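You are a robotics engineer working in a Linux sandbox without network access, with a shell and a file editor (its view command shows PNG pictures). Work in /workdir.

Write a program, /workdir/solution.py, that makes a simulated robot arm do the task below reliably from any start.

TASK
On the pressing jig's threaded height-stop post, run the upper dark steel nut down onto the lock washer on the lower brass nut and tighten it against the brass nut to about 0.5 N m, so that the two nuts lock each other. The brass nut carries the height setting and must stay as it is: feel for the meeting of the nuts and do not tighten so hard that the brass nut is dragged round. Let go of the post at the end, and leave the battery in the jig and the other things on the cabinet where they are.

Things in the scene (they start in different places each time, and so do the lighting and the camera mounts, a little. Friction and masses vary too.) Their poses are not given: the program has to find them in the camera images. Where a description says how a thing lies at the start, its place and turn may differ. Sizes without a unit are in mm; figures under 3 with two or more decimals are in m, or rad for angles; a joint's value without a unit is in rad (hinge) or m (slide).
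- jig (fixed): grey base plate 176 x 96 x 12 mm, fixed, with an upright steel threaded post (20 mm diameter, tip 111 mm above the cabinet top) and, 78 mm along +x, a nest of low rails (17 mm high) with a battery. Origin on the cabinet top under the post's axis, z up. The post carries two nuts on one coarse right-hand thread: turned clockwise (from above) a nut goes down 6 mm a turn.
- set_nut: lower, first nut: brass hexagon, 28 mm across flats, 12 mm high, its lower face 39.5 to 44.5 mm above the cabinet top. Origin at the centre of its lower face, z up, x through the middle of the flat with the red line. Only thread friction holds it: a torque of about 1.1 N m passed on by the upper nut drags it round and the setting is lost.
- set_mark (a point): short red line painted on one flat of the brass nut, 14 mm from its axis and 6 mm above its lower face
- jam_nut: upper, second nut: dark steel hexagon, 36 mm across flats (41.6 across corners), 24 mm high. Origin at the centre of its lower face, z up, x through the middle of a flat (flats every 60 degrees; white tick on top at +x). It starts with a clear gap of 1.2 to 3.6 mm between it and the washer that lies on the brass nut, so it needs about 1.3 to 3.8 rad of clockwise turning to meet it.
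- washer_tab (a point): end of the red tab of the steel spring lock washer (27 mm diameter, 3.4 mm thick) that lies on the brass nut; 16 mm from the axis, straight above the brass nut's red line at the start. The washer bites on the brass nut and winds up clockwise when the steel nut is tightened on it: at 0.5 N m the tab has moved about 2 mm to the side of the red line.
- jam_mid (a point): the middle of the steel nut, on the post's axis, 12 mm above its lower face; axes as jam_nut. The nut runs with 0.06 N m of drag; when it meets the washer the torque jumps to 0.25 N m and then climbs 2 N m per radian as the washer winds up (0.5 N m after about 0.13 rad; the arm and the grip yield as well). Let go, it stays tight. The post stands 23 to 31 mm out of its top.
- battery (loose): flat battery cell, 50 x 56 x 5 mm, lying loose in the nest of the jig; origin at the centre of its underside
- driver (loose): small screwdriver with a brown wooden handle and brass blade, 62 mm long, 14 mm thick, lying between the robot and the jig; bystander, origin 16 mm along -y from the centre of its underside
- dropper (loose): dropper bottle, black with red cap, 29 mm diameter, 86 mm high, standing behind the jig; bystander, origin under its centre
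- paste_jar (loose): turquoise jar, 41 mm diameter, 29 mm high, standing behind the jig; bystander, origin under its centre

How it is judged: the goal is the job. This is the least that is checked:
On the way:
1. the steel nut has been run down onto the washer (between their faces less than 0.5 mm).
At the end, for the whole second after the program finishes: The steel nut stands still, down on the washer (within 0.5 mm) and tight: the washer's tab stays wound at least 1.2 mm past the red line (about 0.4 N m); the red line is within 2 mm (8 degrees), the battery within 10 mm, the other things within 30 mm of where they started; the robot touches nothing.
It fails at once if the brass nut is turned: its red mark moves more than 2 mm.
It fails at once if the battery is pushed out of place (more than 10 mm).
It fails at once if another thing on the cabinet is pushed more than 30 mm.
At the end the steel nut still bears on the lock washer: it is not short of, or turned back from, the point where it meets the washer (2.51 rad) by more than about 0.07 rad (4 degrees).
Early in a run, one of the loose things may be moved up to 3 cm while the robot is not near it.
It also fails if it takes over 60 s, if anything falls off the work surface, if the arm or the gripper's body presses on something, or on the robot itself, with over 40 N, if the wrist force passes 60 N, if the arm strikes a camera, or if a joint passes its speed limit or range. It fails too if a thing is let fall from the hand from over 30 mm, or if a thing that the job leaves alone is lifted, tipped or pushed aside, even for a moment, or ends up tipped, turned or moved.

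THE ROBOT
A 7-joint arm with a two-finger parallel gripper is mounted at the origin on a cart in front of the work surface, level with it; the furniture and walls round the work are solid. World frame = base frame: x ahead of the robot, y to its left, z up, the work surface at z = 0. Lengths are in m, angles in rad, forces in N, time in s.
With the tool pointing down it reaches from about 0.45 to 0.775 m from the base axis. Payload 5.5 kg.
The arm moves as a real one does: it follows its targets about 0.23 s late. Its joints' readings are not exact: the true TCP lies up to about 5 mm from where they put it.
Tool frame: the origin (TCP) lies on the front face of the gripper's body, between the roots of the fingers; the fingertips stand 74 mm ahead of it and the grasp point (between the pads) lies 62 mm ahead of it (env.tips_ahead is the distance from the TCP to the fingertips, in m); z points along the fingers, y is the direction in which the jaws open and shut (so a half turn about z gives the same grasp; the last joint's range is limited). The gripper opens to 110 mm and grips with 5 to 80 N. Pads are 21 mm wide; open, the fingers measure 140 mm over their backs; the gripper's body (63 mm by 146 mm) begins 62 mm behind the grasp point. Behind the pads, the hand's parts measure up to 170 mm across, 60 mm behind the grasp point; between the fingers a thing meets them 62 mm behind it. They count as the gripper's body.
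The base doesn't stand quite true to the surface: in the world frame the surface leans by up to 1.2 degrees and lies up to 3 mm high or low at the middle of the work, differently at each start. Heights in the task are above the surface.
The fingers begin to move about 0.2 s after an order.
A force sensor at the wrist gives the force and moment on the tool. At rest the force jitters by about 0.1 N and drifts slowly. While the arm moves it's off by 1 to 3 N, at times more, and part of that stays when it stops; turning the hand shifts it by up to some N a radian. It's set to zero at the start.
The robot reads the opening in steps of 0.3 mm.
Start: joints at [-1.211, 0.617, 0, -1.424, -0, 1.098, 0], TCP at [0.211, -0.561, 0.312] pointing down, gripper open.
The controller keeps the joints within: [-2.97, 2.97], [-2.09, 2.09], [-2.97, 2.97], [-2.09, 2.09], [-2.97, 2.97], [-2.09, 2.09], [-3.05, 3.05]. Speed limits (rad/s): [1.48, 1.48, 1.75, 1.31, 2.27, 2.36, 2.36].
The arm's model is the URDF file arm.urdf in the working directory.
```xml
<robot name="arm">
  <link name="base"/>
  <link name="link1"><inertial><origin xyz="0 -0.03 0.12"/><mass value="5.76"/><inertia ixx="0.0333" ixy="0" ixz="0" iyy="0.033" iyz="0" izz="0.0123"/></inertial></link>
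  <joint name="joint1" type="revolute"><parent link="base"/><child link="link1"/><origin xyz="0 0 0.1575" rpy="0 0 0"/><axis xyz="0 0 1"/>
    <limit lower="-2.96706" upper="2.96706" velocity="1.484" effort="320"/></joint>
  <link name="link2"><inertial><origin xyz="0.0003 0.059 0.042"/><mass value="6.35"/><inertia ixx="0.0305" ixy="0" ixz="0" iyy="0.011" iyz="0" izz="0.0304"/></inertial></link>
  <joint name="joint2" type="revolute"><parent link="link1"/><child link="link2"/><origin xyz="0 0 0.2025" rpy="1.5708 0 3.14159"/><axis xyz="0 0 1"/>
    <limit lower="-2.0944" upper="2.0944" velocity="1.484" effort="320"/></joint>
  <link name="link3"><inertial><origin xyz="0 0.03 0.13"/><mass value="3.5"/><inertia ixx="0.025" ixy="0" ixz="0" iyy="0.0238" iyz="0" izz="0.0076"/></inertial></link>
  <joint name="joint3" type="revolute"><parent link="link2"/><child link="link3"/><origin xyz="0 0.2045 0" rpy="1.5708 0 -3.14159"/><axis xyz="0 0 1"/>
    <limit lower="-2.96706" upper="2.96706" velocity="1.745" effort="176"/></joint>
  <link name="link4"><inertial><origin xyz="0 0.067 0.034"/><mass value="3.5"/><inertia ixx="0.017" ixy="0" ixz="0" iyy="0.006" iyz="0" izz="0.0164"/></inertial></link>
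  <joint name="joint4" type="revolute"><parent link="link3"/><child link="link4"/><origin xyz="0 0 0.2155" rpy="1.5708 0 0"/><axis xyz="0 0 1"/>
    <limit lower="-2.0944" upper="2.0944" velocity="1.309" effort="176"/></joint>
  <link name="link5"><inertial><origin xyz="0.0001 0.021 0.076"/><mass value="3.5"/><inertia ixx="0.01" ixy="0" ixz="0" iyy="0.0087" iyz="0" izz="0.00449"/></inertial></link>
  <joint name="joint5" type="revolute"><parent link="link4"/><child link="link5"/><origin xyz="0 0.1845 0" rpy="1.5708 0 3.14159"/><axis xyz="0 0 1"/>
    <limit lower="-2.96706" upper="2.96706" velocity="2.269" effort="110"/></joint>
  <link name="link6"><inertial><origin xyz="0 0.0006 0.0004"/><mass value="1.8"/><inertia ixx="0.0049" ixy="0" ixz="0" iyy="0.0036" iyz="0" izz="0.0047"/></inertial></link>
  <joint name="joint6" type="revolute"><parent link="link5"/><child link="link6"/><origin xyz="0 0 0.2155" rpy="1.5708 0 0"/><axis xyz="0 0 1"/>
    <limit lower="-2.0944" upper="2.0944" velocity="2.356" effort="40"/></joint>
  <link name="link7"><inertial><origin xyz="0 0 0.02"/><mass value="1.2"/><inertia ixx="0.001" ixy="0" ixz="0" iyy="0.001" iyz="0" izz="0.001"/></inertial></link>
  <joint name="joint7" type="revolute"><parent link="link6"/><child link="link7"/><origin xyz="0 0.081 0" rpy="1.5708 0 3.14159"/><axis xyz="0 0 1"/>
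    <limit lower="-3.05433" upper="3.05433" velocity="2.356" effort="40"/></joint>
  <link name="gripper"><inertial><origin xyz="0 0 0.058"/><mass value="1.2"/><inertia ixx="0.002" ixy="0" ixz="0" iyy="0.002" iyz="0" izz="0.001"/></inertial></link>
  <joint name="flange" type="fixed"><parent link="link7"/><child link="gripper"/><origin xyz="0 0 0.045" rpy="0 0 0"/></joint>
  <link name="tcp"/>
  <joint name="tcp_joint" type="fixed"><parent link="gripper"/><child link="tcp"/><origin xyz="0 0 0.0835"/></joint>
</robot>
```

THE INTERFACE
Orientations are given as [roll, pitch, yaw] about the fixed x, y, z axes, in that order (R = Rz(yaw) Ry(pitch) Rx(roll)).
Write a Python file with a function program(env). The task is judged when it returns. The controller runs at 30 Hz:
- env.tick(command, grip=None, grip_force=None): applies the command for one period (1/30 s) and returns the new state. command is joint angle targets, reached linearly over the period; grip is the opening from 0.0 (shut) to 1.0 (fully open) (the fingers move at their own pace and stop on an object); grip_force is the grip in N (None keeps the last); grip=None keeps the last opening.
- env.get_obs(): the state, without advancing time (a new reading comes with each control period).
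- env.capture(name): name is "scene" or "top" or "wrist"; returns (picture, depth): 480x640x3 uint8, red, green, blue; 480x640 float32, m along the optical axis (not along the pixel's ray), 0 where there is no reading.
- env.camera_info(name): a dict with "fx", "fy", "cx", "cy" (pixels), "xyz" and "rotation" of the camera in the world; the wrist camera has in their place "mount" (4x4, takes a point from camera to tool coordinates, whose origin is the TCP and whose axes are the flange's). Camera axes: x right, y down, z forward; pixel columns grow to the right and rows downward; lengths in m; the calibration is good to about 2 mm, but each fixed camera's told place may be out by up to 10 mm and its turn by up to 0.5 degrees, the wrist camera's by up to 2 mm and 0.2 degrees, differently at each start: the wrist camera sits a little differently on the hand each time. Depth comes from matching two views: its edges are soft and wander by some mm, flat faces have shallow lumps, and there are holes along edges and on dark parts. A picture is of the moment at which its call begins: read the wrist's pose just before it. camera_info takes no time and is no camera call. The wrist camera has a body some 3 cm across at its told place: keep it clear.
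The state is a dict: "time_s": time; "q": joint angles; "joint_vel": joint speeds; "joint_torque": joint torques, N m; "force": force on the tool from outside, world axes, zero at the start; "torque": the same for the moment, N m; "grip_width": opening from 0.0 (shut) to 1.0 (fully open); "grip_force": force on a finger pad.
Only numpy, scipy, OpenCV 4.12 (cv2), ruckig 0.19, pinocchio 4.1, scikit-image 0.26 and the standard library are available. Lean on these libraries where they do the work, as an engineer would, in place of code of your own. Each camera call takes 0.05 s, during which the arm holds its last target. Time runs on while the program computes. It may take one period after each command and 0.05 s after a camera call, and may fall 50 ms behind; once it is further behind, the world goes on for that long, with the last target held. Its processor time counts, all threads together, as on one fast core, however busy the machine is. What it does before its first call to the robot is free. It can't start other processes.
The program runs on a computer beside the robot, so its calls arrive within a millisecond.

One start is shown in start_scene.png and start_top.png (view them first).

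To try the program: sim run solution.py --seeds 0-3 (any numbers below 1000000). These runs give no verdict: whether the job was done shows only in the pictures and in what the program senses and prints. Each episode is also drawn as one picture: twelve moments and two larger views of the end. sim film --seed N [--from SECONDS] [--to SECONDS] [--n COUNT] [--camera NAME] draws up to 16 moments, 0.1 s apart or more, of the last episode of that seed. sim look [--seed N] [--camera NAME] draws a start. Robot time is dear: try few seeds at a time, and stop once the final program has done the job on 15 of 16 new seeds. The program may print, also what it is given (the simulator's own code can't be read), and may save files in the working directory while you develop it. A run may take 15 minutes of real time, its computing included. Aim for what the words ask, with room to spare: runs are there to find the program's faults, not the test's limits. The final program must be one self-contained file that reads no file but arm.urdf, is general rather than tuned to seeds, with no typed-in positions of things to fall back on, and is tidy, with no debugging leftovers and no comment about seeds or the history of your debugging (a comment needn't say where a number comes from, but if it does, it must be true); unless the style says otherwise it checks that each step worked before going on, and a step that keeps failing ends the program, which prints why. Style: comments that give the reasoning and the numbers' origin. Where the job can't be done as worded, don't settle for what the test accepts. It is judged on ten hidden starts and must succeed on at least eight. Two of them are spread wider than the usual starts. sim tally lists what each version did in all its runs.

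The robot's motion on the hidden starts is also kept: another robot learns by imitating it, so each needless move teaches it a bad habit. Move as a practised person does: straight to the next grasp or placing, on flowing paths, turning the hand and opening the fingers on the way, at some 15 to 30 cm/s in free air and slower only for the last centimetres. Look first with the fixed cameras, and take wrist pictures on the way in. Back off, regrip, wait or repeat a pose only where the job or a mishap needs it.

View /workdir/start_scene.png

View /workdir/start_top.png

```bash
cd /workdir; ls -la; sim --help; sim run --help; sim look --help; sim film --help; nproc; python --version
```

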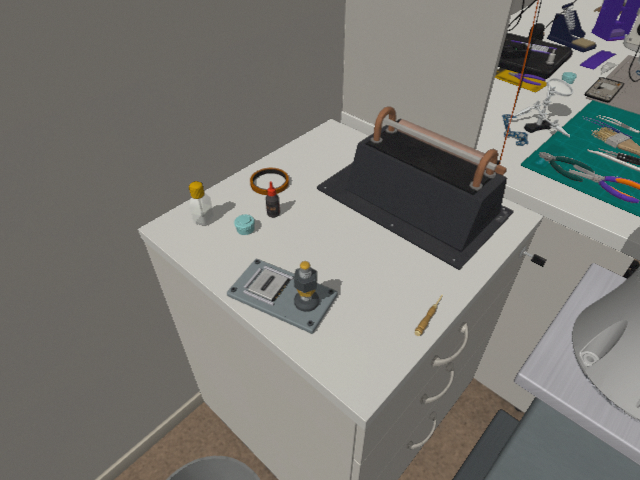

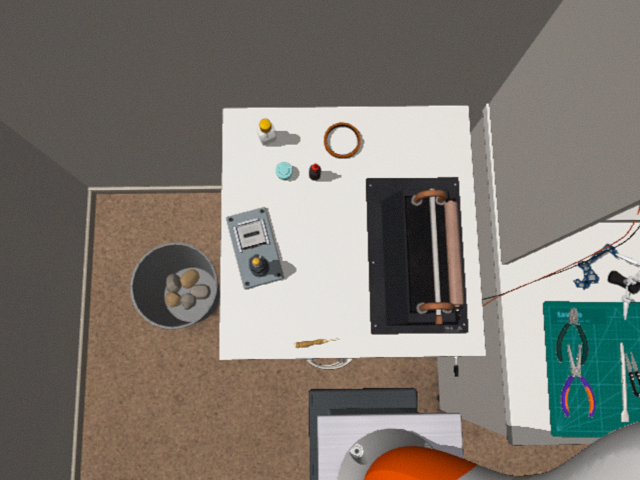

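```text
total 912
drwxr-xr-x  3 agent agent   4096 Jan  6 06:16 .
drwxr-xr-x 23 root  root    4096 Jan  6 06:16 ..
-rw-r--r--  1 agent agent   3287 Jan  1  1970 arm.urdf
drwxr-xr-x  2 agent agent   4096 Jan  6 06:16 pics
-rw-r--r--  1 agent agent 425515 Jan  1  1970 start_scene.png
-rw-r--r--  1 agent agent 490874 Jan  1  1970 start_top.png
usage: sim [-h] {run,look,film,tally} ...

positional arguments:
  {run,look,film,tally}

options:
  -h, --help            show this help message and exit
usage: sim run [-h] [--seeds SEEDS] [--film] program

positional arguments:
  program

options:
  -h, --help     show this help message and exit
  --seeds SEEDS
  --film
usage: sim look [-h] [--seed SEED] [--camera CAMERA]

options:
  -h, --help       show this help message and exit
  --seed SEED
  --camera CAMERA
usage: sim film [-h] [--seed SEED] [--from START] [--to STOP] [--n N]
                [--camera CAMERA]

options:
  -h, --help       show this help message and exit
  --seed SEED
  --from START
  --to STOP
  --n N
  --camera CAMERA
4
Python 3.13.15
```

```bash
cd /workdir; mkdir -p d; cat > grab.py <<'E'
import numpy as np, pickle, time,os
def program(env):
    o=env.get_obs(); print(o, env.tips_ahead, [a for a in dir(env) if a[0]!='_'])
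    D={'obs':o}
    for n in ['scene','top','wrist']:
        D[n]=(env.capture(n),env.camera_info(n)); print(n,D[n][1])
    pickle.dump(D,open('d/start_%d.pkl'%int(time.time()*1000),'wb'))
E
sim run grab.py --seeds 0-5; ls d pics
```

```text
seed 0: ran (1.45 s)
  peaks (forces smoothed over 0.04 s; joint_speed as a share of its limit): {'wrist_N': 0.04, 'joint_speed': 0.0}
  printed:
    {'time_s': 0.0, 'q': array([-1.21100269e+00,  6.17298660e-01,  5.11792108e-06, -1.42439856e+00,
            4.81163402e-08,  1.09829242e+00,  5.08648556e-06]), 'joint_vel': array([-0.0011516 , -0.0005568 , -0.00058889,  0.00044512,  0.00039565,
            0.00275745,  0.00017229]), 'joint_torque': array([-2.08526552e-01, -5.98193318e+01, -5.61426626e-01,  2.47816623e+01,
           -6.58806798e-01, -5.01440157e-03,  1.46828058e-02]), 'force': array([0., 0., 0.]), 'torque': array([-0.00208056, -0.00134578, -0.00312949]), 'grip_force': 0.0, 'grip_width': 1.000579185520362} 0.074 ['PlanningError', 'camera_info', 'capture', 'get_obs', 'tick', 'tips_ahead']
    scene {'fx': 468.1751739357583, 'fy': 468.1751739357583, 'cx': 322.1912115419561, 'cy': 231.66557318191934, 'xyz': array([0.1155854 , 0.62852864, 0.64088804]), 'rotation': array([-2.31947145,  0.02605518, -2.4874748 ])}
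    top {'fx': 595.8284073133054, 'fy': 595.8284073133054, 'cx': 313.09214101000816, 'cy': 237.26075448165275, 'xyz': array([0.29622688, 0.17339891, 1.370396  ]), 'rotation': array([-2.95898596,  0.00905585, -1.57105461])}
    wrist {'fx': 445.75147104364066, 'fy': 445.75147104364066, 'cx': 322.35149928024293, 'cy': 240.18986455954797, 'mount': array([[-2.73648923e-04,  9.47551709e-01,  3.19602384e-01,
            -8.28027031e-02],
           [-9.99999962e-01, -2.54389405e-04, -1.02007366e-04,
             1.80507662e-02],
           [-1.53537934e-05, -3.19602400e-01,  9.47551743e-01,
            -6.23463017e-02],
           [ 0.00000000e+00,  0.00000000e+00,  0.00000000e+00,
             1.00000000e+00]])}
seed 1: ran (1.45 s)
  peaks (forces smoothed over 0.04 s; joint_speed as a share of its limit): {'wrist_N': 0.03, 'joint_speed': 0.0}
  printed:
    {'time_s': 0.0, 'q': array([-1.21099940e+00,  6.17301540e-01,  6.46129934e-07, -1.42440187e+00,
            9.59647545e-07,  1.09830113e+00, -1.32495996e-06]), 'joint_vel': array([-0.00097696,  0.00042061,  0.00092   ,  0.00145836,  0.00073216,
            0.00128443,  0.00023621]), 'joint_torque': array([ 9.66777570e-01, -5.99884673e+01,  1.62574112e-02,  2.47100093e+01,
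           -5.83163107e-01,  1.97975157e-02,  1.45049383e-02]), 'force': array([0., 0., 0.]), 'torque': array([ 0.00308821, -0.00706569,  0.00209046]), 'grip_force': 0.0, 'grip_width': 1.000579185520362} 0.074 ['PlanningError', 'camera_info', 'capture', 'get_obs', 'tick', 'tips_ahead']
    scene {'fx': 468.1751739357583, 'fy': 468.1751739357583, 'cx': 322.1912115419561, 'cy': 231.66557318191934, 'xyz': array([0.14377359, 0.65588109, 0.63746303]), 'rotation': array([-2.31922643, -0.00743207, -2.42515613])}
    top {'fx': 595.8284073133054, 'fy': 595.8284073133054, 'cx': 313.09214101000816, 'cy': 237.26075448165275, 'xyz': array([0.31312917, 0.18096335, 1.36338342]), 'rotation': array([-2.99930297e+00, -2.50817334e-03, -1.58970194e+00])}
    wrist {'fx': 445.75147104364066, 'fy': 445.75147104364066, 'cx': 322.35149928024293, 'cy': 240.18986455954797, 'mount': array([[-2.73648923e-04,  9.47551709e-01,  3.19602384e-01,
            -8.28030947e-02],
           [-9.99999962e-01, -2.54389405e-04, -1.02007366e-04,
             1.80530856e-02],
           [-1.53537934e-05, -3.19602400e-01,  9.47551743e-01,
            -6.23483229e-02],
           [ 0.00000000e+00,  0.00000000e+00,  0.00000000e+00,
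             1.00000000e+00]])}
seed 2: ran (1.45 s)
  peaks (forces smoothed over 0.04 s; joint_speed as a share of its limit): {'wrist_N': 0.04, 'joint_speed': 0.0}
  printed:
    {'time_s': 0.0, 'q': array([-1.21099492e+00,  6.17301775e-01,  2.76703254e-06, -1.42439887e+00,
           -2.62110127e-06,  1.09830393e+00,  8.22999638e-07]), 'joint_vel': array([ 4.53398977e-04,  5.55565146e-04,  7.63533822e-04, -7.40985350e-04,
            2.09113365e-04,  2.17797852e-05,  2.80448542e-04]), 'joint_torque': array([-4.86190554e-01, -5.97713507e+01, -7.11266891e-01,  2.48044886e+01,
           -6.68334809e-01, -8.86044111e-03, -2.54122002e-03]), 'force': array([0., 0., 0.]), 'torque': array([ 0.00077776,  0.0040576 , -0.00220992]), 'grip_force': 0.0, 'grip_width': 1.000579185520362} 0.074 ['PlanningError', 'camera_info', 'capture', 'get_obs', 'tick', 'tips_ahead']
    scene {'fx': 468.1751739357583, 'fy': 468.1751739357583, 'cx': 322.1912115419561, 'cy': 231.66557318191934, 'xyz': array([0.1071637 , 0.62968096, 0.64193833]), 'rotation': array([-2.32363271,  0.01251162, -2.44300268])}
    top {'fx': 595.8284073133054, 'fy': 595.8284073133054, 'cx': 313.09214101000816, 'cy': 237.26075448165275, 'xyz': array([0.27546058, 0.15071326, 1.39160941]), 'rotation': array([-2.9583838 ,  0.02302374, -1.60039441])}
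    wrist {'fx': 445.75147104364066, 'fy': 445.75147104364066, 'cx': 322.35149928024293, 'cy': 240.18986455954797, 'mount': array([[-2.73648923e-04,  9.47551709e-01,  3.19602384e-01,
            -8.27997147e-02],
           [-9.99999962e-01, -2.54389405e-04, -1.02007366e-04,
             1.80557501e-02],
           [-1.53537934e-05, -3.19602400e-01,  9.47551743e-01,
            -6.23509388e-02],
           [ 0.00000000e+00,  0.00000000e+00,  0.00000000e+00,
             1.00000000e+00]])}
seed 3: ran (1.45 s)
  peaks (forces smoothed over 0.04 s; joint_speed as a share of its limit): {'wrist_N': 0.04, 'joint_speed': 0.0}
  printed:
    {'time_s': 0.0, 'q': array([-1.21099827e+00,  6.17301193e-01, -7.48844916e-07, -1.42439916e+00,
            5.22477848e-06,  1.09829958e+00,  1.77322111e-06]), 'joint_vel': array([ 1.13069051e-04,  7.44359082e-04, -2.49294059e-05, -2.53289177e-04,
            1.33061633e-04, -2.44933589e-04, -8.79301920e-05]), 'joint_torque': array([-1.21633042e+00, -6.02115724e+01, -1.07675060e+00,  2.45723413e+01,
           -7.01764207e-01,  4.62107495e-02,  1.80040944e-02]), 'force': array([0., 0., 0.]), 'torque': array([-0.00205534, -0.00285729, -0.0043693 ]), 'grip_force': 0.0, 'grip_width': 1.000579185520362} 0.074 ['PlanningError', 'camera_info', 'capture', 'get_obs', 'tick', 'tips_ahead']
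    scene {'fx': 468.1751739357583, 'fy': 468.1751739357583, 'cx': 322.1912115419561, 'cy': 231.66557318191934, 'xyz': array([0.10761092, 0.64746382, 0.63438046]), 'rotation': array([-2.30261905e+00,  9.34294572e-04, -2.41855891e+00])}
    top {'fx': 595.8284073133054, 'fy': 595.8284073133054, 'cx': 313.09214101000816, 'cy': 237.26075448165275, 'xyz': array([0.26767256, 0.16189017, 1.38009027]), 'rotation': array([-2.95600162,  0.00853991, -1.58287401])}
    wrist {'fx': 445.75147104364066, 'fy': 445.75147104364066, 'cx': 322.35149928024293, 'cy': 240.18986455954797, 'mount': array([[-2.73648923e-04,  9.47551709e-01,  3.19602384e-01,
            -8.28022465e-02],
           [-9.99999962e-01, -2.54389405e-04, -1.02007366e-04,
             1.80521928e-02],
           [-1.53537934e-05, -3.19602400e-01,  9.47551743e-01,
            -6.23475948e-02],
           [ 0.00000000e+00,  0.00000000e+00,  0.00000000e+00,
             1.00000000e+00]])}
seed 4: ran (1.45 s)
  peaks (forces smoothed over 0.04 s; joint_speed as a share of its limit): {'wrist_N': 0.04, 'joint_speed': 0.0}
  printed:
    {'time_s': 0.0, 'q': array([-1.21099863e+00,  6.17301694e-01,  1.66369518e-06, -1.42439672e+00,
            1.66629751e-06,  1.09829931e+00, -5.05495388e-06]), 'joint_vel': array([-4.99026527e-04, -6.42663054e-05, -3.81411240e-04,  9.43771206e-04,
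            9.74511324e-05,  1.17368083e-05,  8.31889989e-05]), 'joint_torque': array([ 7.50675963e-01, -6.01533183e+01, -1.14963662e-01,  2.46332572e+01,
           -6.10462854e-01,  4.88920854e-02, -6.48818352e-03]), 'force': array([0., 0., 0.]), 'torque': array([ 0.00811561, -0.00582897,  0.00871524]), 'grip_force': 0.0, 'grip_width': 1.000579185520362} 0.074 ['PlanningError', 'camera_info', 'capture', 'get_obs', 'tick', 'tips_ahead']
    scene {'fx': 468.1751739357583, 'fy': 468.1751739357583, 'cx': 322.1912115419561, 'cy': 231.66557318191934, 'xyz': array([0.13410342, 0.66306474, 0.66285684]), 'rotation': array([-2.32434027, -0.01943075, -2.44704237])}
    top {'fx': 595.8284073133054, 'fy': 595.8284073133054, 'cx': 313.09214101000816, 'cy': 237.26075448165275, 'xyz': array([0.30953419, 0.1818865 , 1.36026325]), 'rotation': array([-2.96823248, -0.00660137, -1.60587566])}
    wrist {'fx': 445.75147104364066, 'fy': 445.75147104364066, 'cx': 322.35149928024293, 'cy': 240.18986455954797, 'mount': array([[-2.73648923e-04,  9.47551709e-01,  3.19602384e-01,
            -8.28041635e-02],
           [-9.99999962e-01, -2.54389405e-04, -1.02007366e-04,
             1.80532098e-02],
           [-1.53537934e-05, -3.19602400e-01,  9.47551743e-01,
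            -6.23483556e-02],
           [ 0.00000000e+00,  0.00000000e+00,  0.00000000e+00,
             1.00000000e+00]])}
seed 5: ran (1.45 s)
  peaks (forces smoothed over 0.04 s; joint_speed as a share of its limit): {'wrist_N': 0.03, 'joint_speed': 0.0}
  printed:
    {'time_s': 0.0, 'q': array([-1.21099806e+00,  6.17298281e-01,  9.98602215e-07, -1.42440422e+00,
            2.20318359e-06,  1.09829533e+00, -6.18147650e-06]), 'joint_vel': array([-0.00048304, -0.00079024,  0.00029357,  0.00012347,  0.00042946,
           -0.001657  , -0.00058655]), 'joint_torque': array([-3.25442402e-01, -5.96339567e+01, -6.18339962e-01,  2.48546172e+01,
           -6.72950447e-01, -2.82559490e-02,  2.11735549e-02]), 'force': array([0., 0., 0.]), 'torque': array([-0.00068586,  0.00183584,  0.00294287]), 'grip_force': 0.0, 'grip_width': 1.000579185520362} 0.074 ['PlanningError', 'camera_info', 'capture', 'get_obs', 'tick', 'tips_ahead']
    scene {'fx': 468.1751739357583, 'fy': 468.1751739357583, 'cx': 322.1912115419561, 'cy': 231.66557318191934, 'xyz': array([0.12440894, 0.6548889 , 0.64023038]), 'rotation': array([-2.28260379,  0.01773925, -2.42724902])}
    top {'fx': 595.8284073133054, 'fy': 595.8284073133054, 'cx': 313.09214101000816, 'cy': 237.26075448165275, 'xyz': array([0.26978328, 0.15274768, 1.38503392]), 'rotation': array([-2.95117468,  0.01655449, -1.59311194])}
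    wrist {'fx': 445.75147104364066, 'fy': 445.75147104364066, 'cx': 322.35149928024293, 'cy': 240.18986455954797, 'mount': array([[-2.73648923e-04,  9.47551709e-01,  3.19602384e-01,
            -8.27994638e-02],
           [-9.99999962e-01, -2.54389405e-04, -1.02007366e-04,
             1.80542518e-02],
           [-1.53537934e-05, -3.19602400e-01,  9.47551743e-01,
            -6.23496265e-02],
           [ 0.00000000e+00,  0.00000000e+00,  0.00000000e+00,
             1.00000000e+00]])}
6 run
d:
start_1799216234577.pkl
start_1799216234698.pkl
start_1799216234724.pkl
start_1799216234760.pkl
start_1799216238327.pkl
start_1799216238423.pkl

pics:
```

```bash
cd /workdir; cat > v.py <<'E'
import numpy as np,pickle,glob,cv2
from scipy.spatial.transform import Rotation as Ro
def cloud(dep,ci):
    v,u=np.mgrid[:480,:640]
    P=np.stack([(u-ci['cx'])/ci['fx']*dep,(v-ci['cy'])/ci['fy']*dep,dep],-1)
    return P@Ro.from_euler('xyz',ci['rotation']).as_matrix().T+ci['xyz']
rows=[]
for f in sorted(glob.glob('d/start*')):
    D=pickle.load(open(f,'rb'));col=[]
    for n in ['scene','top']:
        (im,dep),ci=D[n];P=cloud(dep,ci)
        x0,y0=(150,130) if n=='scene' else (190,100)
        z=np.clip((P[...,2]+.02)/.14*255,0,255).astype(np.uint8);z=cv2.applyColorMap(z,cv2.COLORMAP_JET);z[dep==0]=0
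        for a in (im[...,::-1],z): col.append(cv2.resize(a[y0:y0+260,x0:x0+260],None,fx=1.7,fy=1.7,interpolation=cv2.INTER_NEAREST))
    rows.append(np.hstack(col))
cv2.imwrite('a.png',np.vstack(rows[:3]));cv2.imwrite('b.png',np.vstack(rows[3:]))
cv2.imwrite('c.png',D['wrist'][0][0][...,::-1])
E
python v.py
```

View /workdir/a.png

View /workdir/b.png

View /workdir/c.png

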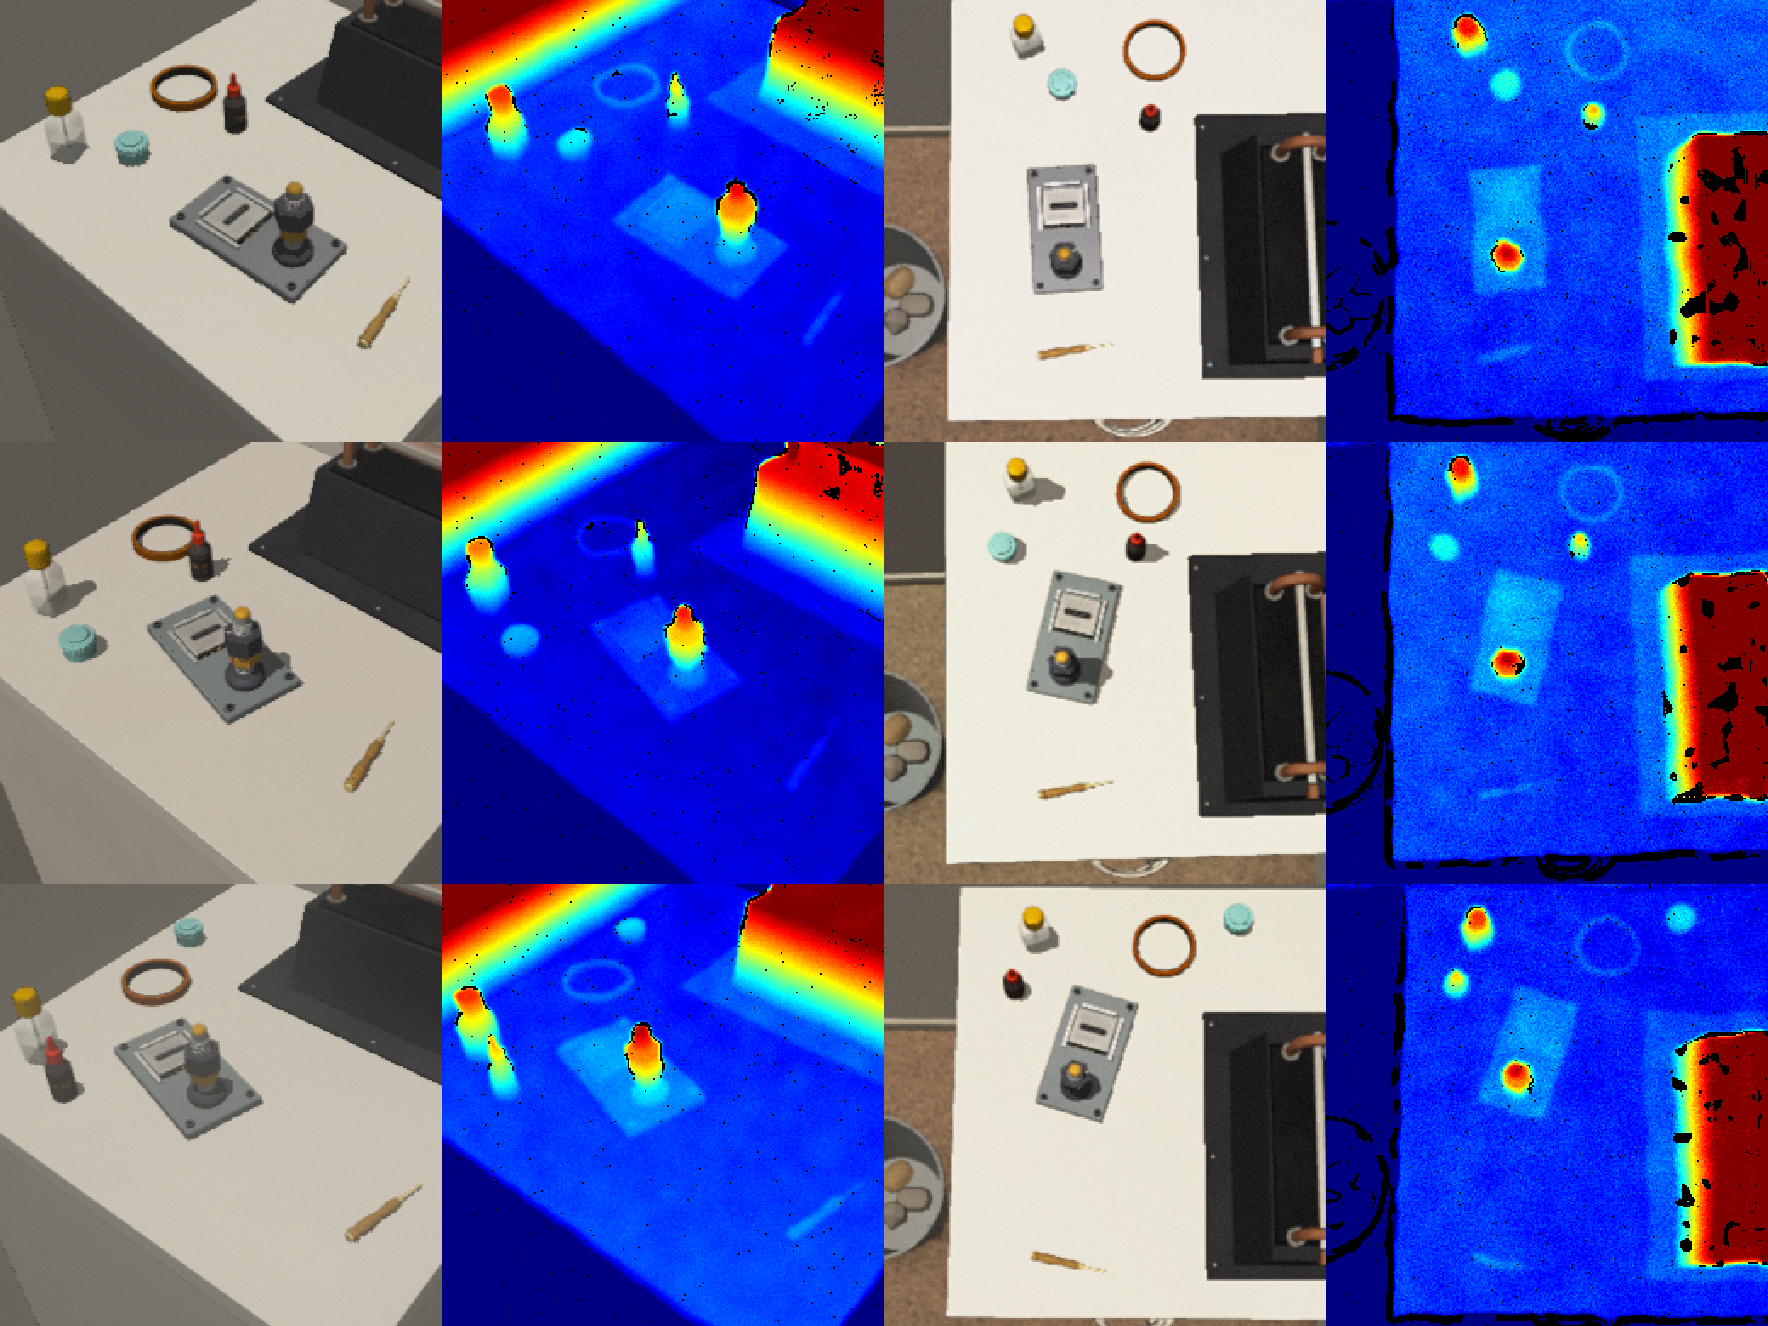

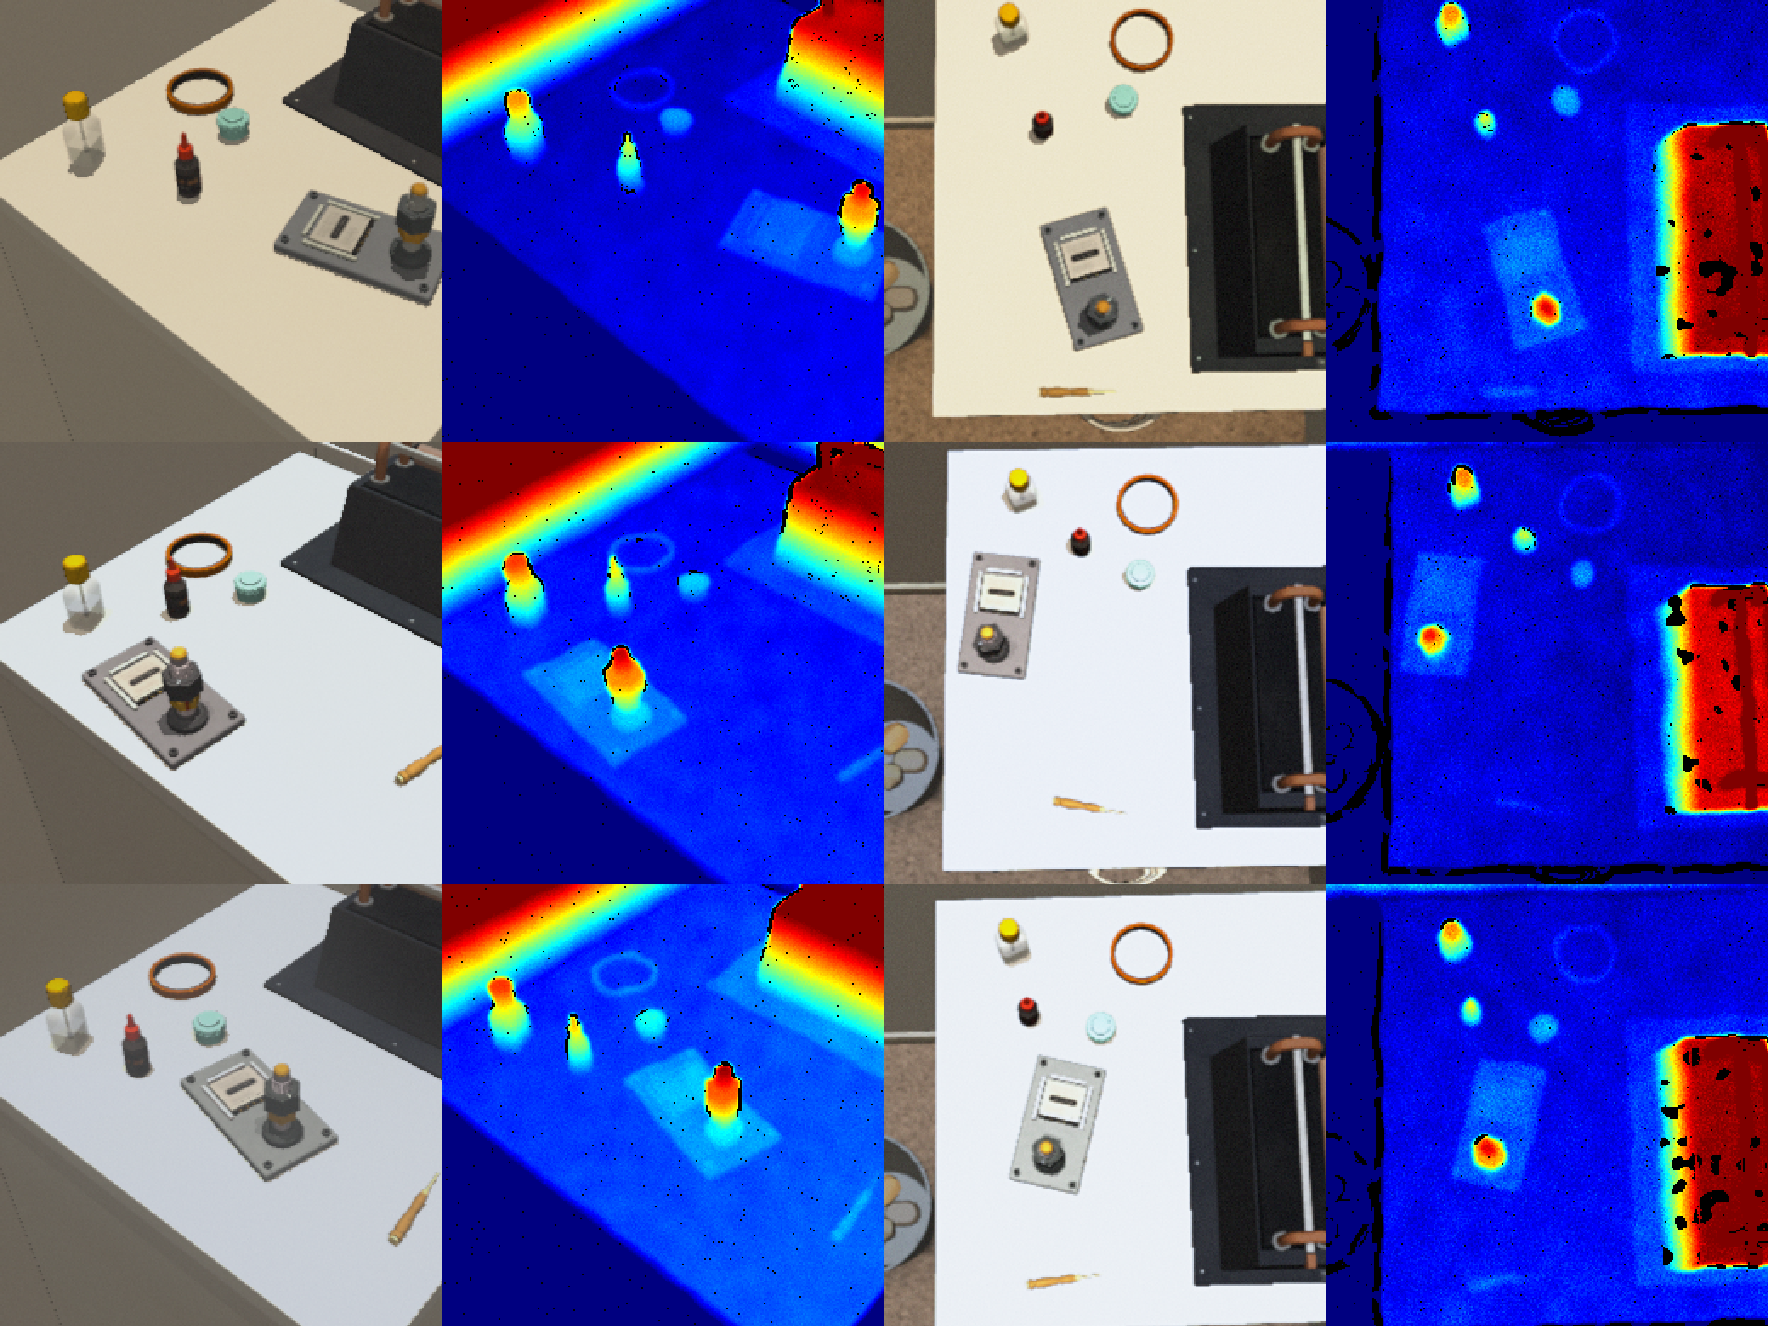

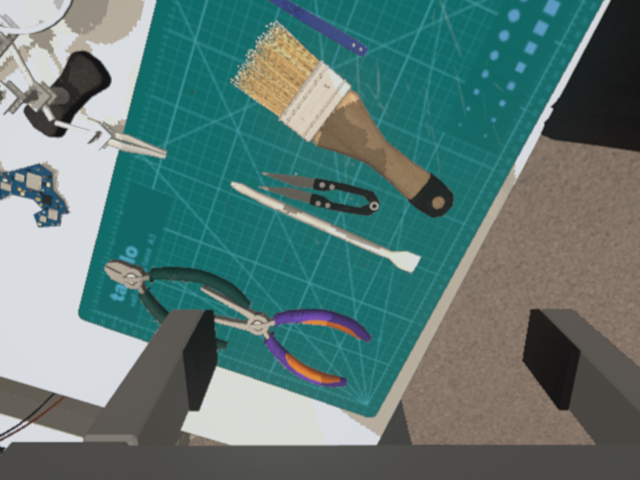

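```bash
cd /workdir; cat > v2.py <<'E'
from v import *
fs=sorted(glob.glob('d/start*'))
out=[]
for f in fs[:4]:
    D=pickle.load(open(f,'rb'))
    H=np.full((420,520),-1.)
    for n in ['scene','top']:
        (im,dep),ci=D[n];P=cloud(dep,ci)[dep>0]
        i=((1.15-P[:,0])/.003).astype(int);j=((.65-P[:,1])/.003).astype(int)
        k=(i>=0)&(i<420)&(j>=0)&(j<520)
        np.maximum.at(H,(i[k],j[k]),P[k,2])
    z=cv2.applyColorMap(np.clip((H+.05)/.55*255,0,255).astype(np.uint8),cv2.COLORMAP_JET);z[H<-.2]=0
    z=cv2.resize(z,None,fx=1.6,fy=1.6,interpolation=0)
    for x in np.arange(0,1.11,.1):
        r=int((1.15-x)/.003*1.6);cv2.line(z,(0,r),(900,r),(120,120,120));cv2.putText(z,'%.1f'%x,(0,r),0,.4,(255,255,255))
    for y in np.arange(-.9,.61,.1):
        r=int((.65-y)/.003*1.6);cv2.line(z,(r,0),(r,900),(120,120,120));cv2.putText(z,'%.1f'%y,(r,10),0,.4,(255,255,255))
    out.append(z)
    (im,dep),ci=D['top'];P=cloud(dep,ci)[dep>0]
    k=(P[:,0]>.4)&(P[:,0]<.8)&(P[:,1]>-.2)&(P[:,1]<.1);print(np.percentile(P[k,2],[90,99,99.9,100]))
cv2.imwrite('a.png',np.vstack([np.hstack(out[:2]),np.hstack(out[2:])]))
E
python v2.py
```

View /workdir/a.png

```text
[0.13436054 0.16404585 0.19047871 0.19682241]
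[0.13320991 0.16004367 0.18286811 0.18916356]
[0.12971081 0.15939559 0.18322694 0.18905933]
[0.12573677 0.15598761 0.17648329 0.18275239]
```

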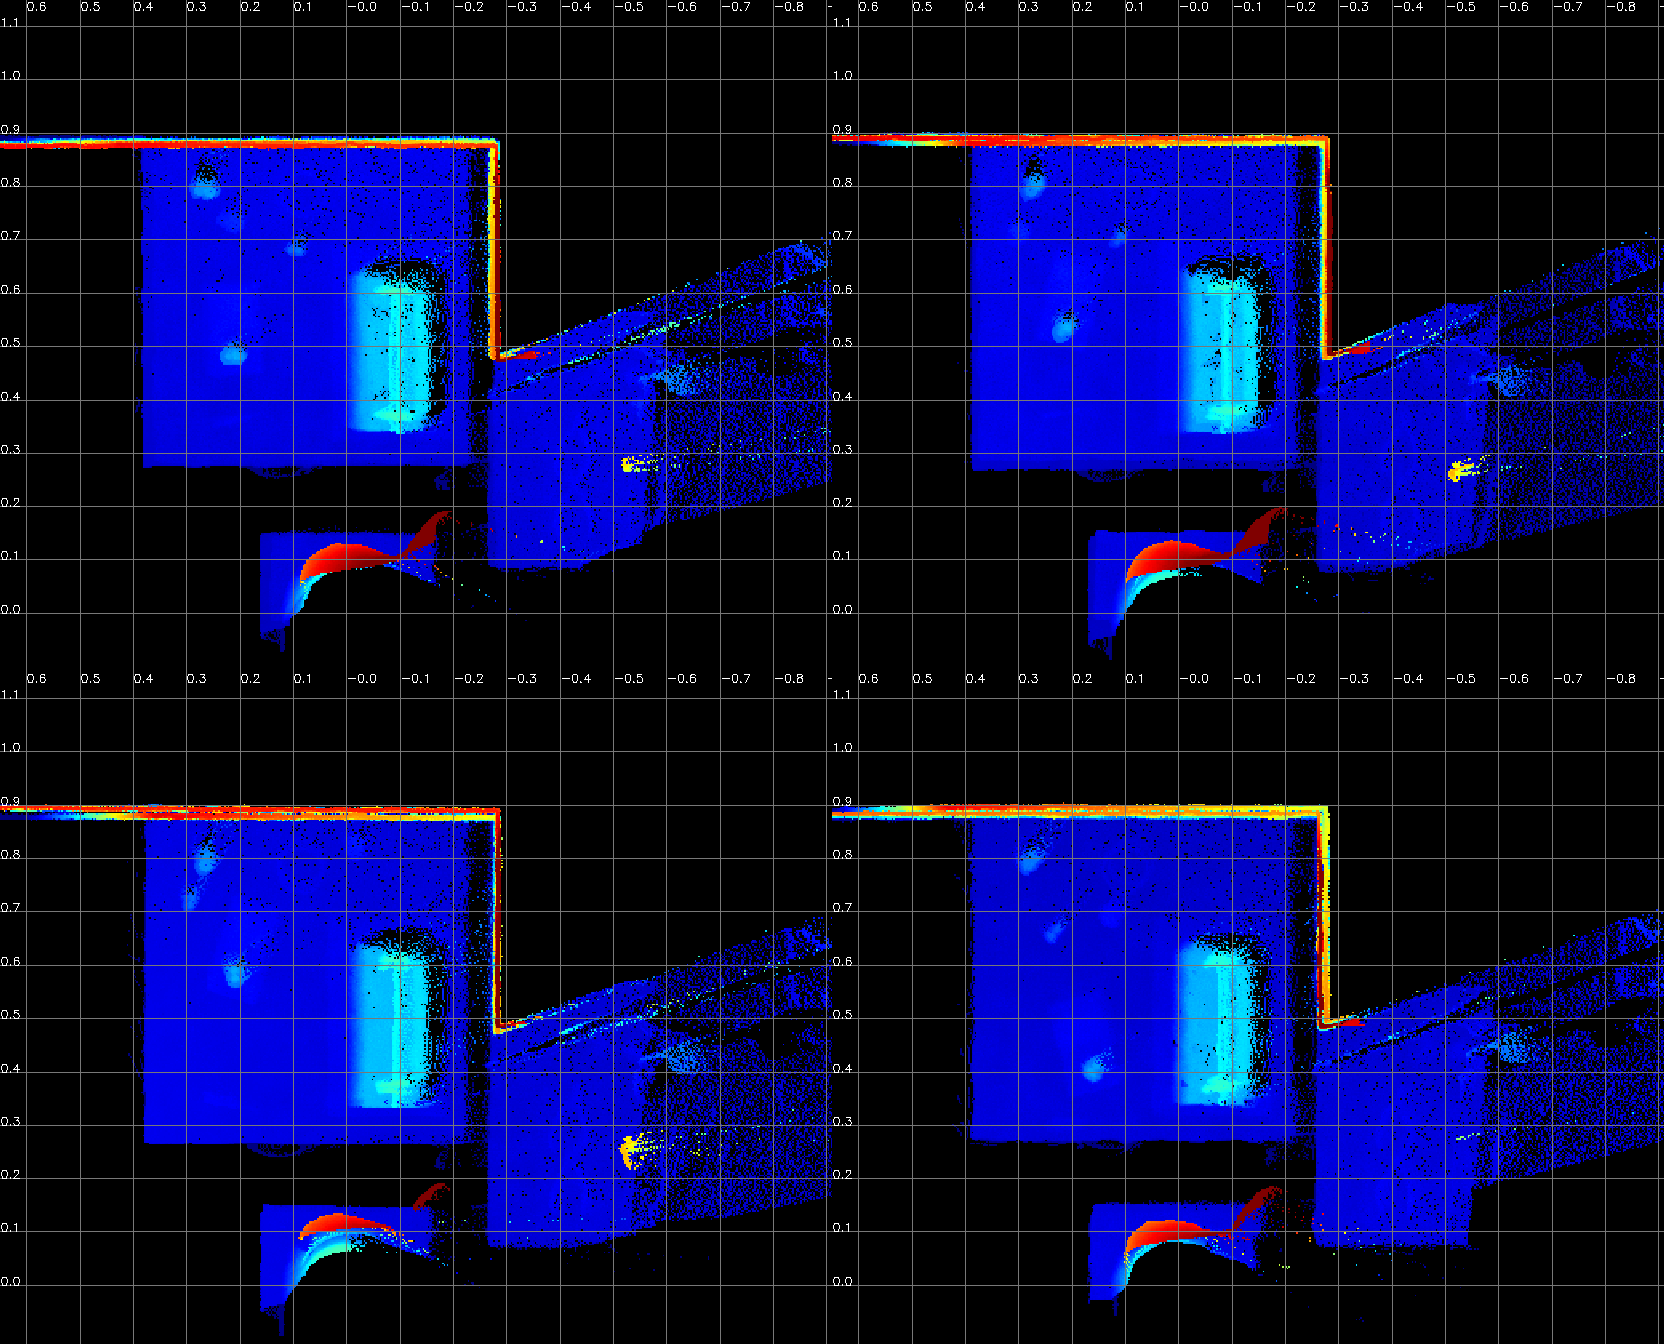

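```bash
cd /workdir; cat > base.py <<'E'
import numpy as np, cv2, pinocchio as pin, time, pickle
from scipy import ndimage
from scipy.interpolate import BSpline
from scipy.spatial.transform import Rotation
DT=1/30
class Arm:
    def __init__(s):
        s.model=pin.buildModelFromUrdf('arm.urdf'); s.data=s.model.createData(); s.tcp=s.model.getFrameId('tcp')
    def fk(s,q):
        pin.framesForwardKinematics(s.model,s.data,np.asarray(q,float)); return s.data.oMf[s.tcp].homogeneous.copy()
    def ik(s,p,axis,q7,q):
        q=q.copy(); q[6]=q7; J_=[0,1,3,4,5]
        for _ in range(20):
            T=s.fk(q); e=np.r_[p-T[:3,3],np.cross(T[:3,2],axis)[:2]]
            if np.abs(e).max()<1e-7: break
            J=pin.computeFrameJacobian(s.model,s.data,q,s.tcp,pin.LOCAL_WORLD_ALIGNED)[:5,J_]
            q[J_]+=np.linalg.solve(J,e)
        return q
def cloud(dep,ci,T,step=1):
    v,u=np.mgrid[:480:step,:640:step]; d=dep[::step,::step]
    P=np.stack([(u-ci['cx'])/ci['fx']*d,(v-ci['cy'])/ci['fy']*d,d],-1)
    return P[d>0]@T[:3,:3].T+T[:3,3]
def fixed_pose(ci):
    T=np.eye(4);T[:3,:3]=Rotation.from_euler('xyz',ci['rotation']).as_matrix();T[:3,3]=ci['xyz'];return T
def plane(P,bands=(.02,.008,.004,.003)):
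    A=np.c_[P[:,:2],np.ones(len(P))];c=np.array([0,0,np.median(P[np.abs(P[:,2])<.03,2])])
    for b in bands:
        k=np.abs(A@c-P[:,2])<b;c=np.linalg.lstsq(A[k],P[k,2],rcond=None)[0]
    return c
def find_post(dep,ci,dbg=False):
    P=cloud(dep,ci,fixed_pose(ci));r=np.hypot(P[:,0],P[:,1]);P=P[(r>.3)&(r<.85)&(P[:,0]>.25)&(P[:,2]>-.05)]
    c=plane(P[::7]);h=P[:,2]-P[:,:2]@c[:2]-c[2]
    k=h>.065;Q=P[k];hq=h[k]
    ij=((Q[:,:2]-Q[:,:2].min(0))/.006).astype(int);G=np.zeros(ij.max(0)+1,bool);G[tuple(ij.T)]=1
    lab,n=ndimage.label(G,np.ones((3,3)));l=lab[tuple(ij.T)];best=[]
    for i in np.flatnonzero(np.bincount(l)>=25):
        B=Q[l==i];top=np.percentile(hq[l==i],97)
        if np.ptp(B[:,:2],axis=0).max()>.09 or not .085<top<.13: continue
        xy=np.median(B[:,:2],0);d=np.hypot(*(P[:,:2]-xy).T);ring=h[(d>.030)&(d<.045)]
        best.append((np.mean(np.abs(ring-.012)<.006),xy,top,len(B)))
    if dbg: print([(round(b[0],2),b[1].round(3),round(b[2],3),b[3]) for b in best],c.round(4))
    b=max(best,key=lambda b:b[0]);return np.r_[b[1],b[1]@c[:2]+c[2]]
E
cat > t.py <<'E'
from base import *
import glob
for f in sorted(glob.glob('d/start*')):
    D=pickle.load(open(f,'rb'))
    for n in ['top','scene']:
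        t=time.time();find_post(D[n][0][1],D[n][1],1);print(time.time()-t)
a=Arm();T=a.fk(D['obs']['q']);print(T.round(3),(T@D['wrist'][1]['mount']).round(3))
E
python t.py; python - <<'E'
import cv2
a=cv2.imread('/workdir/start_scene.png')[0:240,420:640];b=cv2.imread('/workdir/start_top.png')[160:400,420:640]
import numpy as np
cv2.imwrite('/workdir/a.png',cv2.resize(np.hstack([a,b]),None,fx=3.5,fy=3.5,interpolation=2))
E
```

View /workdir/a.png

```text
[(np.float64(0.71), array([0.481, 0.208]), np.float64(0.108), 201), (np.float64(0.06), array([0.79 , 0.259]), np.float64(0.096), 149)] [ 0.0156 -0.0028 -0.0027]
0.04220128059387207
[(np.float64(0.65), array([0.479, 0.226]), np.float64(0.108), 428), (np.float64(0.01), array([0.79 , 0.277]), np.float64(0.093), 178)] [ 0.0226 -0.0008 -0.0143]
0.02585434913635254
[(np.float64(0.7), array([0.536, 0.212]), np.float64(0.109), 181), (np.float64(0.07), array([0.799, 0.266]), np.float64(0.097), 86)] [0.0046 0.0147 0.0005]
0.0317842960357666
[(np.float64(0.7), array([0.524, 0.225]), np.float64(0.108), 425), (np.float64(0.03), array([0.79 , 0.279]), np.float64(0.094), 203)] [ 0.0039  0.0196 -0.0157]
0.026932716369628906
[(np.float64(0.69), array([0.587, 0.21 ]), np.float64(0.109), 199), (np.float64(0.01), array([0.798, 0.264]), np.float64(0.095), 104)] [-0.0036  0.01    0.0028]
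0.024949312210083008
[(np.float64(0.7), array([0.573, 0.213]), np.float64(0.108), 379), (np.float64(0.04), array([0.784, 0.268]), np.float64(0.094), 219)] [-0.0059  0.016   0.0042]
0.027550220489501953
[(np.float64(0.86), array([0.4  , 0.164]), np.float64(0.11), 187), (np.float64(0.03), array([0.788, 0.281]), np.float64(0.095), 136)] [-0.0212  0.0031  0.0061]
0.031106948852539062
[(np.float64(0.75), array([0.409, 0.16 ]), np.float64(0.109), 443), (np.float64(0.01), array([0.797, 0.274]), np.float64(0.094), 162)] [-0.0156  0.0018  0.0009]
0.02314138412475586
[(np.float64(0.66), array([0.574, 0.305]), np.float64(0.107), 176), (np.float64(0.01), array([0.795, 0.261]), np.float64(0.096), 118)] [-0.0025  0.015  -0.0099]
0.026703596115112305
[(np.float64(0.69), array([0.579, 0.314]), np.float64(0.109), 439), (np.float64(0.02), array([0.796, 0.274]), np.float64(0.095), 171)] [-0.0027  0.011  -0.0004]
0.03126931190490723
[(np.float64(0.76), array([0.489, 0.227]), np.float64(0.11), 245), (np.float64(0.04), array([0.787, 0.269]), np.float64(0.095), 130)] [-0.0176 -0.0045  0.0058]
0.027782440185546875
[(np.float64(0.72), array([0.493, 0.235]), np.float64(0.107), 403), (np.float64(0.02), array([0.789, 0.278]), np.float64(0.094), 177)] [-0.016  -0.0061  0.0173]
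0.02583479881286621
[[-0.352  0.936  0.001  0.211]
 [ 0.936  0.352 -0.001 -0.561]
 [-0.002  0.    -1.     0.312]
 [ 0.     0.     0.     1.   ]] [[-0.936 -0.334 -0.112  0.257]
 [-0.352  0.887  0.298 -0.633]
 [ 0.     0.318 -0.948  0.374]
 [ 0.     0.     0.     1.   ]]
```

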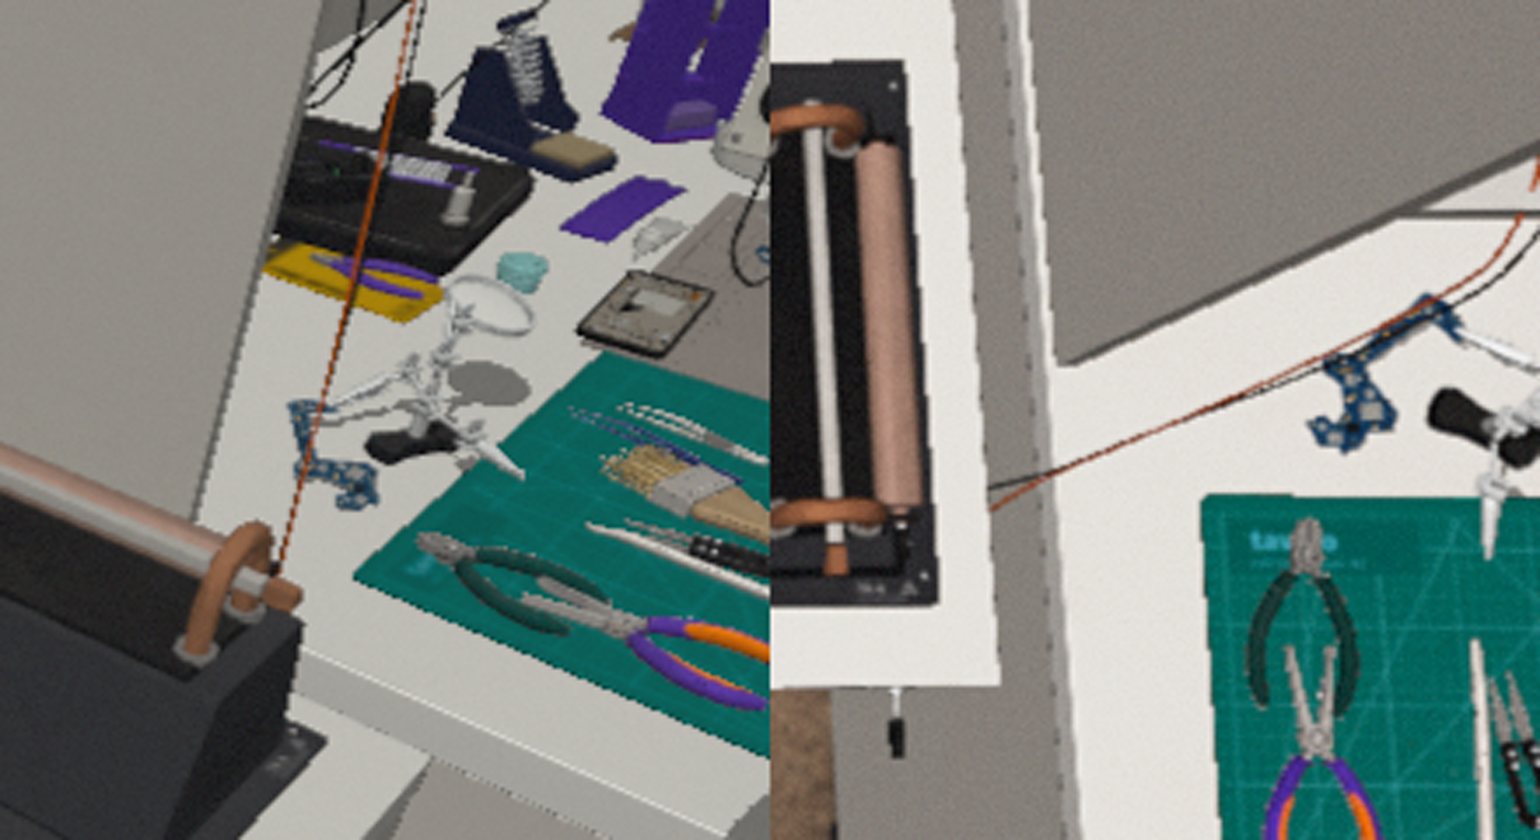

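```bash
cd /workdir; cat base.py > e1.py; cat >> e1.py <<'E'
import ruckig
def program(env):
    a=Arm();o=env.get_obs();q=o['q'].copy();p0=a.fk(q)[:3,3]
    ci=env.camera_info('top');post=find_post(env.capture('top')[1],ci,1)
    th0,r0=np.arctan2(p0[1],p0[0]),np.hypot(*p0[:2]);th1,r1=np.arctan2(post[1],post[0]),np.hypot(*post[:2])
    zt=post[2]+.205
    C=np.array([[th0,r0,p0[2]],[th0+.2,.46,.32],[-.7,.41,.32],[-.25,.41,.32],[th1-.15,(r1*3+.41)/4,.32],[th1,r1,.30],[th1,r1,.26],[th1,r1,.23],[th1,r1,zt]])
    n=len(C);sp=BSpline(np.r_[0,0,0,np.linspace(0,1,n-2),1,1,1],C,3)(np.linspace(0,1,800))
    X=np.c_[sp[:,1]*np.cos(sp[:,0]),sp[:,1]*np.sin(sp[:,0]),sp[:,2]];S=np.r_[0,np.cumsum(np.linalg.norm(np.diff(X,axis=0),axis=1))]
    otg=ruckig.Ruckig(1,DT);i=ruckig.InputParameter(1);u=ruckig.OutputParameter(1)
    i.current_position=[0];i.target_position=[S[-1]];i.max_velocity=[.28];i.max_acceleration=[.5];i.max_jerk=[2]
    L=[];pics=[];k=0;wi=env.camera_info('wrist')
    def tick(q,g=None):
        o=env.tick(q,g);L.append(dict(o,cmd=q.copy()));return o
    while True:
        res=otg.update(i,u);u.pass_to_input(i);s=u.new_position[0];k+=1
        p=np.array([np.interp(s,S,X[:,j]) for j in range(3)]);w=min(1,s/(S[-1]-.2));w=w*w*(3-2*w)
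        q=a.ik(p,np.array([0,0,-1.]),-2.1*w,q);o=tick(q,.62)
        if S[-1]-s<.2 and k%6==0:
            o=env.get_obs();pics.append((o,env.capture('wrist')))
        if res==ruckig.Result.Finished:break
    for _ in range(20):tick(q)
    o=env.get_obs();pics.append((o,env.capture('wrist')))
    for k in range(120):
        q[6]+=1.0*DT*min(1,k/10,(120-k)/10);tick(q)
    for _ in range(20):tick(q)
    o=env.get_obs();pics.append((o,env.capture('wrist')))
    pickle.dump(dict(L=L,pics=pics,wi=wi,post=post),open('d/e1_%.3f_%.3f.pkl'%tuple(post[:2]),'wb'))
E
sim run e1.py --seeds 0-3; ls d pics
```

```text
seed 0: ran (11.28 s)
  peaks (forces smoothed over 0.04 s; joint_speed as a share of its limit): {'wrist_N': 2.12, 'joint_speed': 0.49}
  printed:
    [(np.float64(0.73), array([0.59, 0.21]), np.float64(0.109), 179), (np.float64(0.02), array([0.797, 0.262]), np.float64(0.098), 119)] [-0.0042  0.0099  0.0028]
seed 1: ran (10.98 s)
  peaks (forces smoothed over 0.04 s; joint_speed as a share of its limit): {'wrist_N': 1.97, 'joint_speed': 0.56}
  printed:
    [(np.float64(0.88), array([0.399, 0.164]), np.float64(0.109), 173), (np.float64(0.04), array([0.789, 0.279]), np.float64(0.094), 123)] [-0.0216  0.0029  0.0063]
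seed 2: ran (11.18 s)
  peaks (forces smoothed over 0.04 s; joint_speed as a share of its limit): {'wrist_N': 2.11, 'joint_speed': 0.51}
  printed:
    [(np.float64(0.69), array([0.533, 0.209]), np.float64(0.109), 188), (np.float64(0.04), array([0.8  , 0.267]), np.float64(0.097), 83)] [0.0049 0.0146 0.0004]
seed 3: ran (11.15 s)
  peaks (forces smoothed over 0.04 s; joint_speed as a share of its limit): {'wrist_N': 1.95, 'joint_speed': 0.52}
  printed:
    [(np.float64(0.71), array([0.48 , 0.207]), np.float64(0.11), 187), (np.float64(0.02), array([0.79 , 0.258]), np.float64(0.096), 137)] [ 0.0161 -0.0026 -0.0031]
seed 0 drawn, picture: /workdir/pics/film_10_0.png
seed 1 drawn, picture: /workdir/pics/film_10_1.png
seed 2 drawn, picture: /workdir/pics/film_10_2.png
seed 3 drawn, picture: /workdir/pics/film_10_3.png
4 run
d:
e1_0.399_0.164.pkl
e1_0.480_0.207.pkl
e1_0.533_0.209.pkl
e1_0.590_0.210.pkl
start_1799216234577.pkl
start_1799216234698.pkl
start_1799216234724.pkl
start_1799216234760.pkl
start_1799216238327.pkl
start_1799216238423.pkl

pics:
film_10_0.png
film_10_1.png
film_10_2.png
film_10_3.png
```

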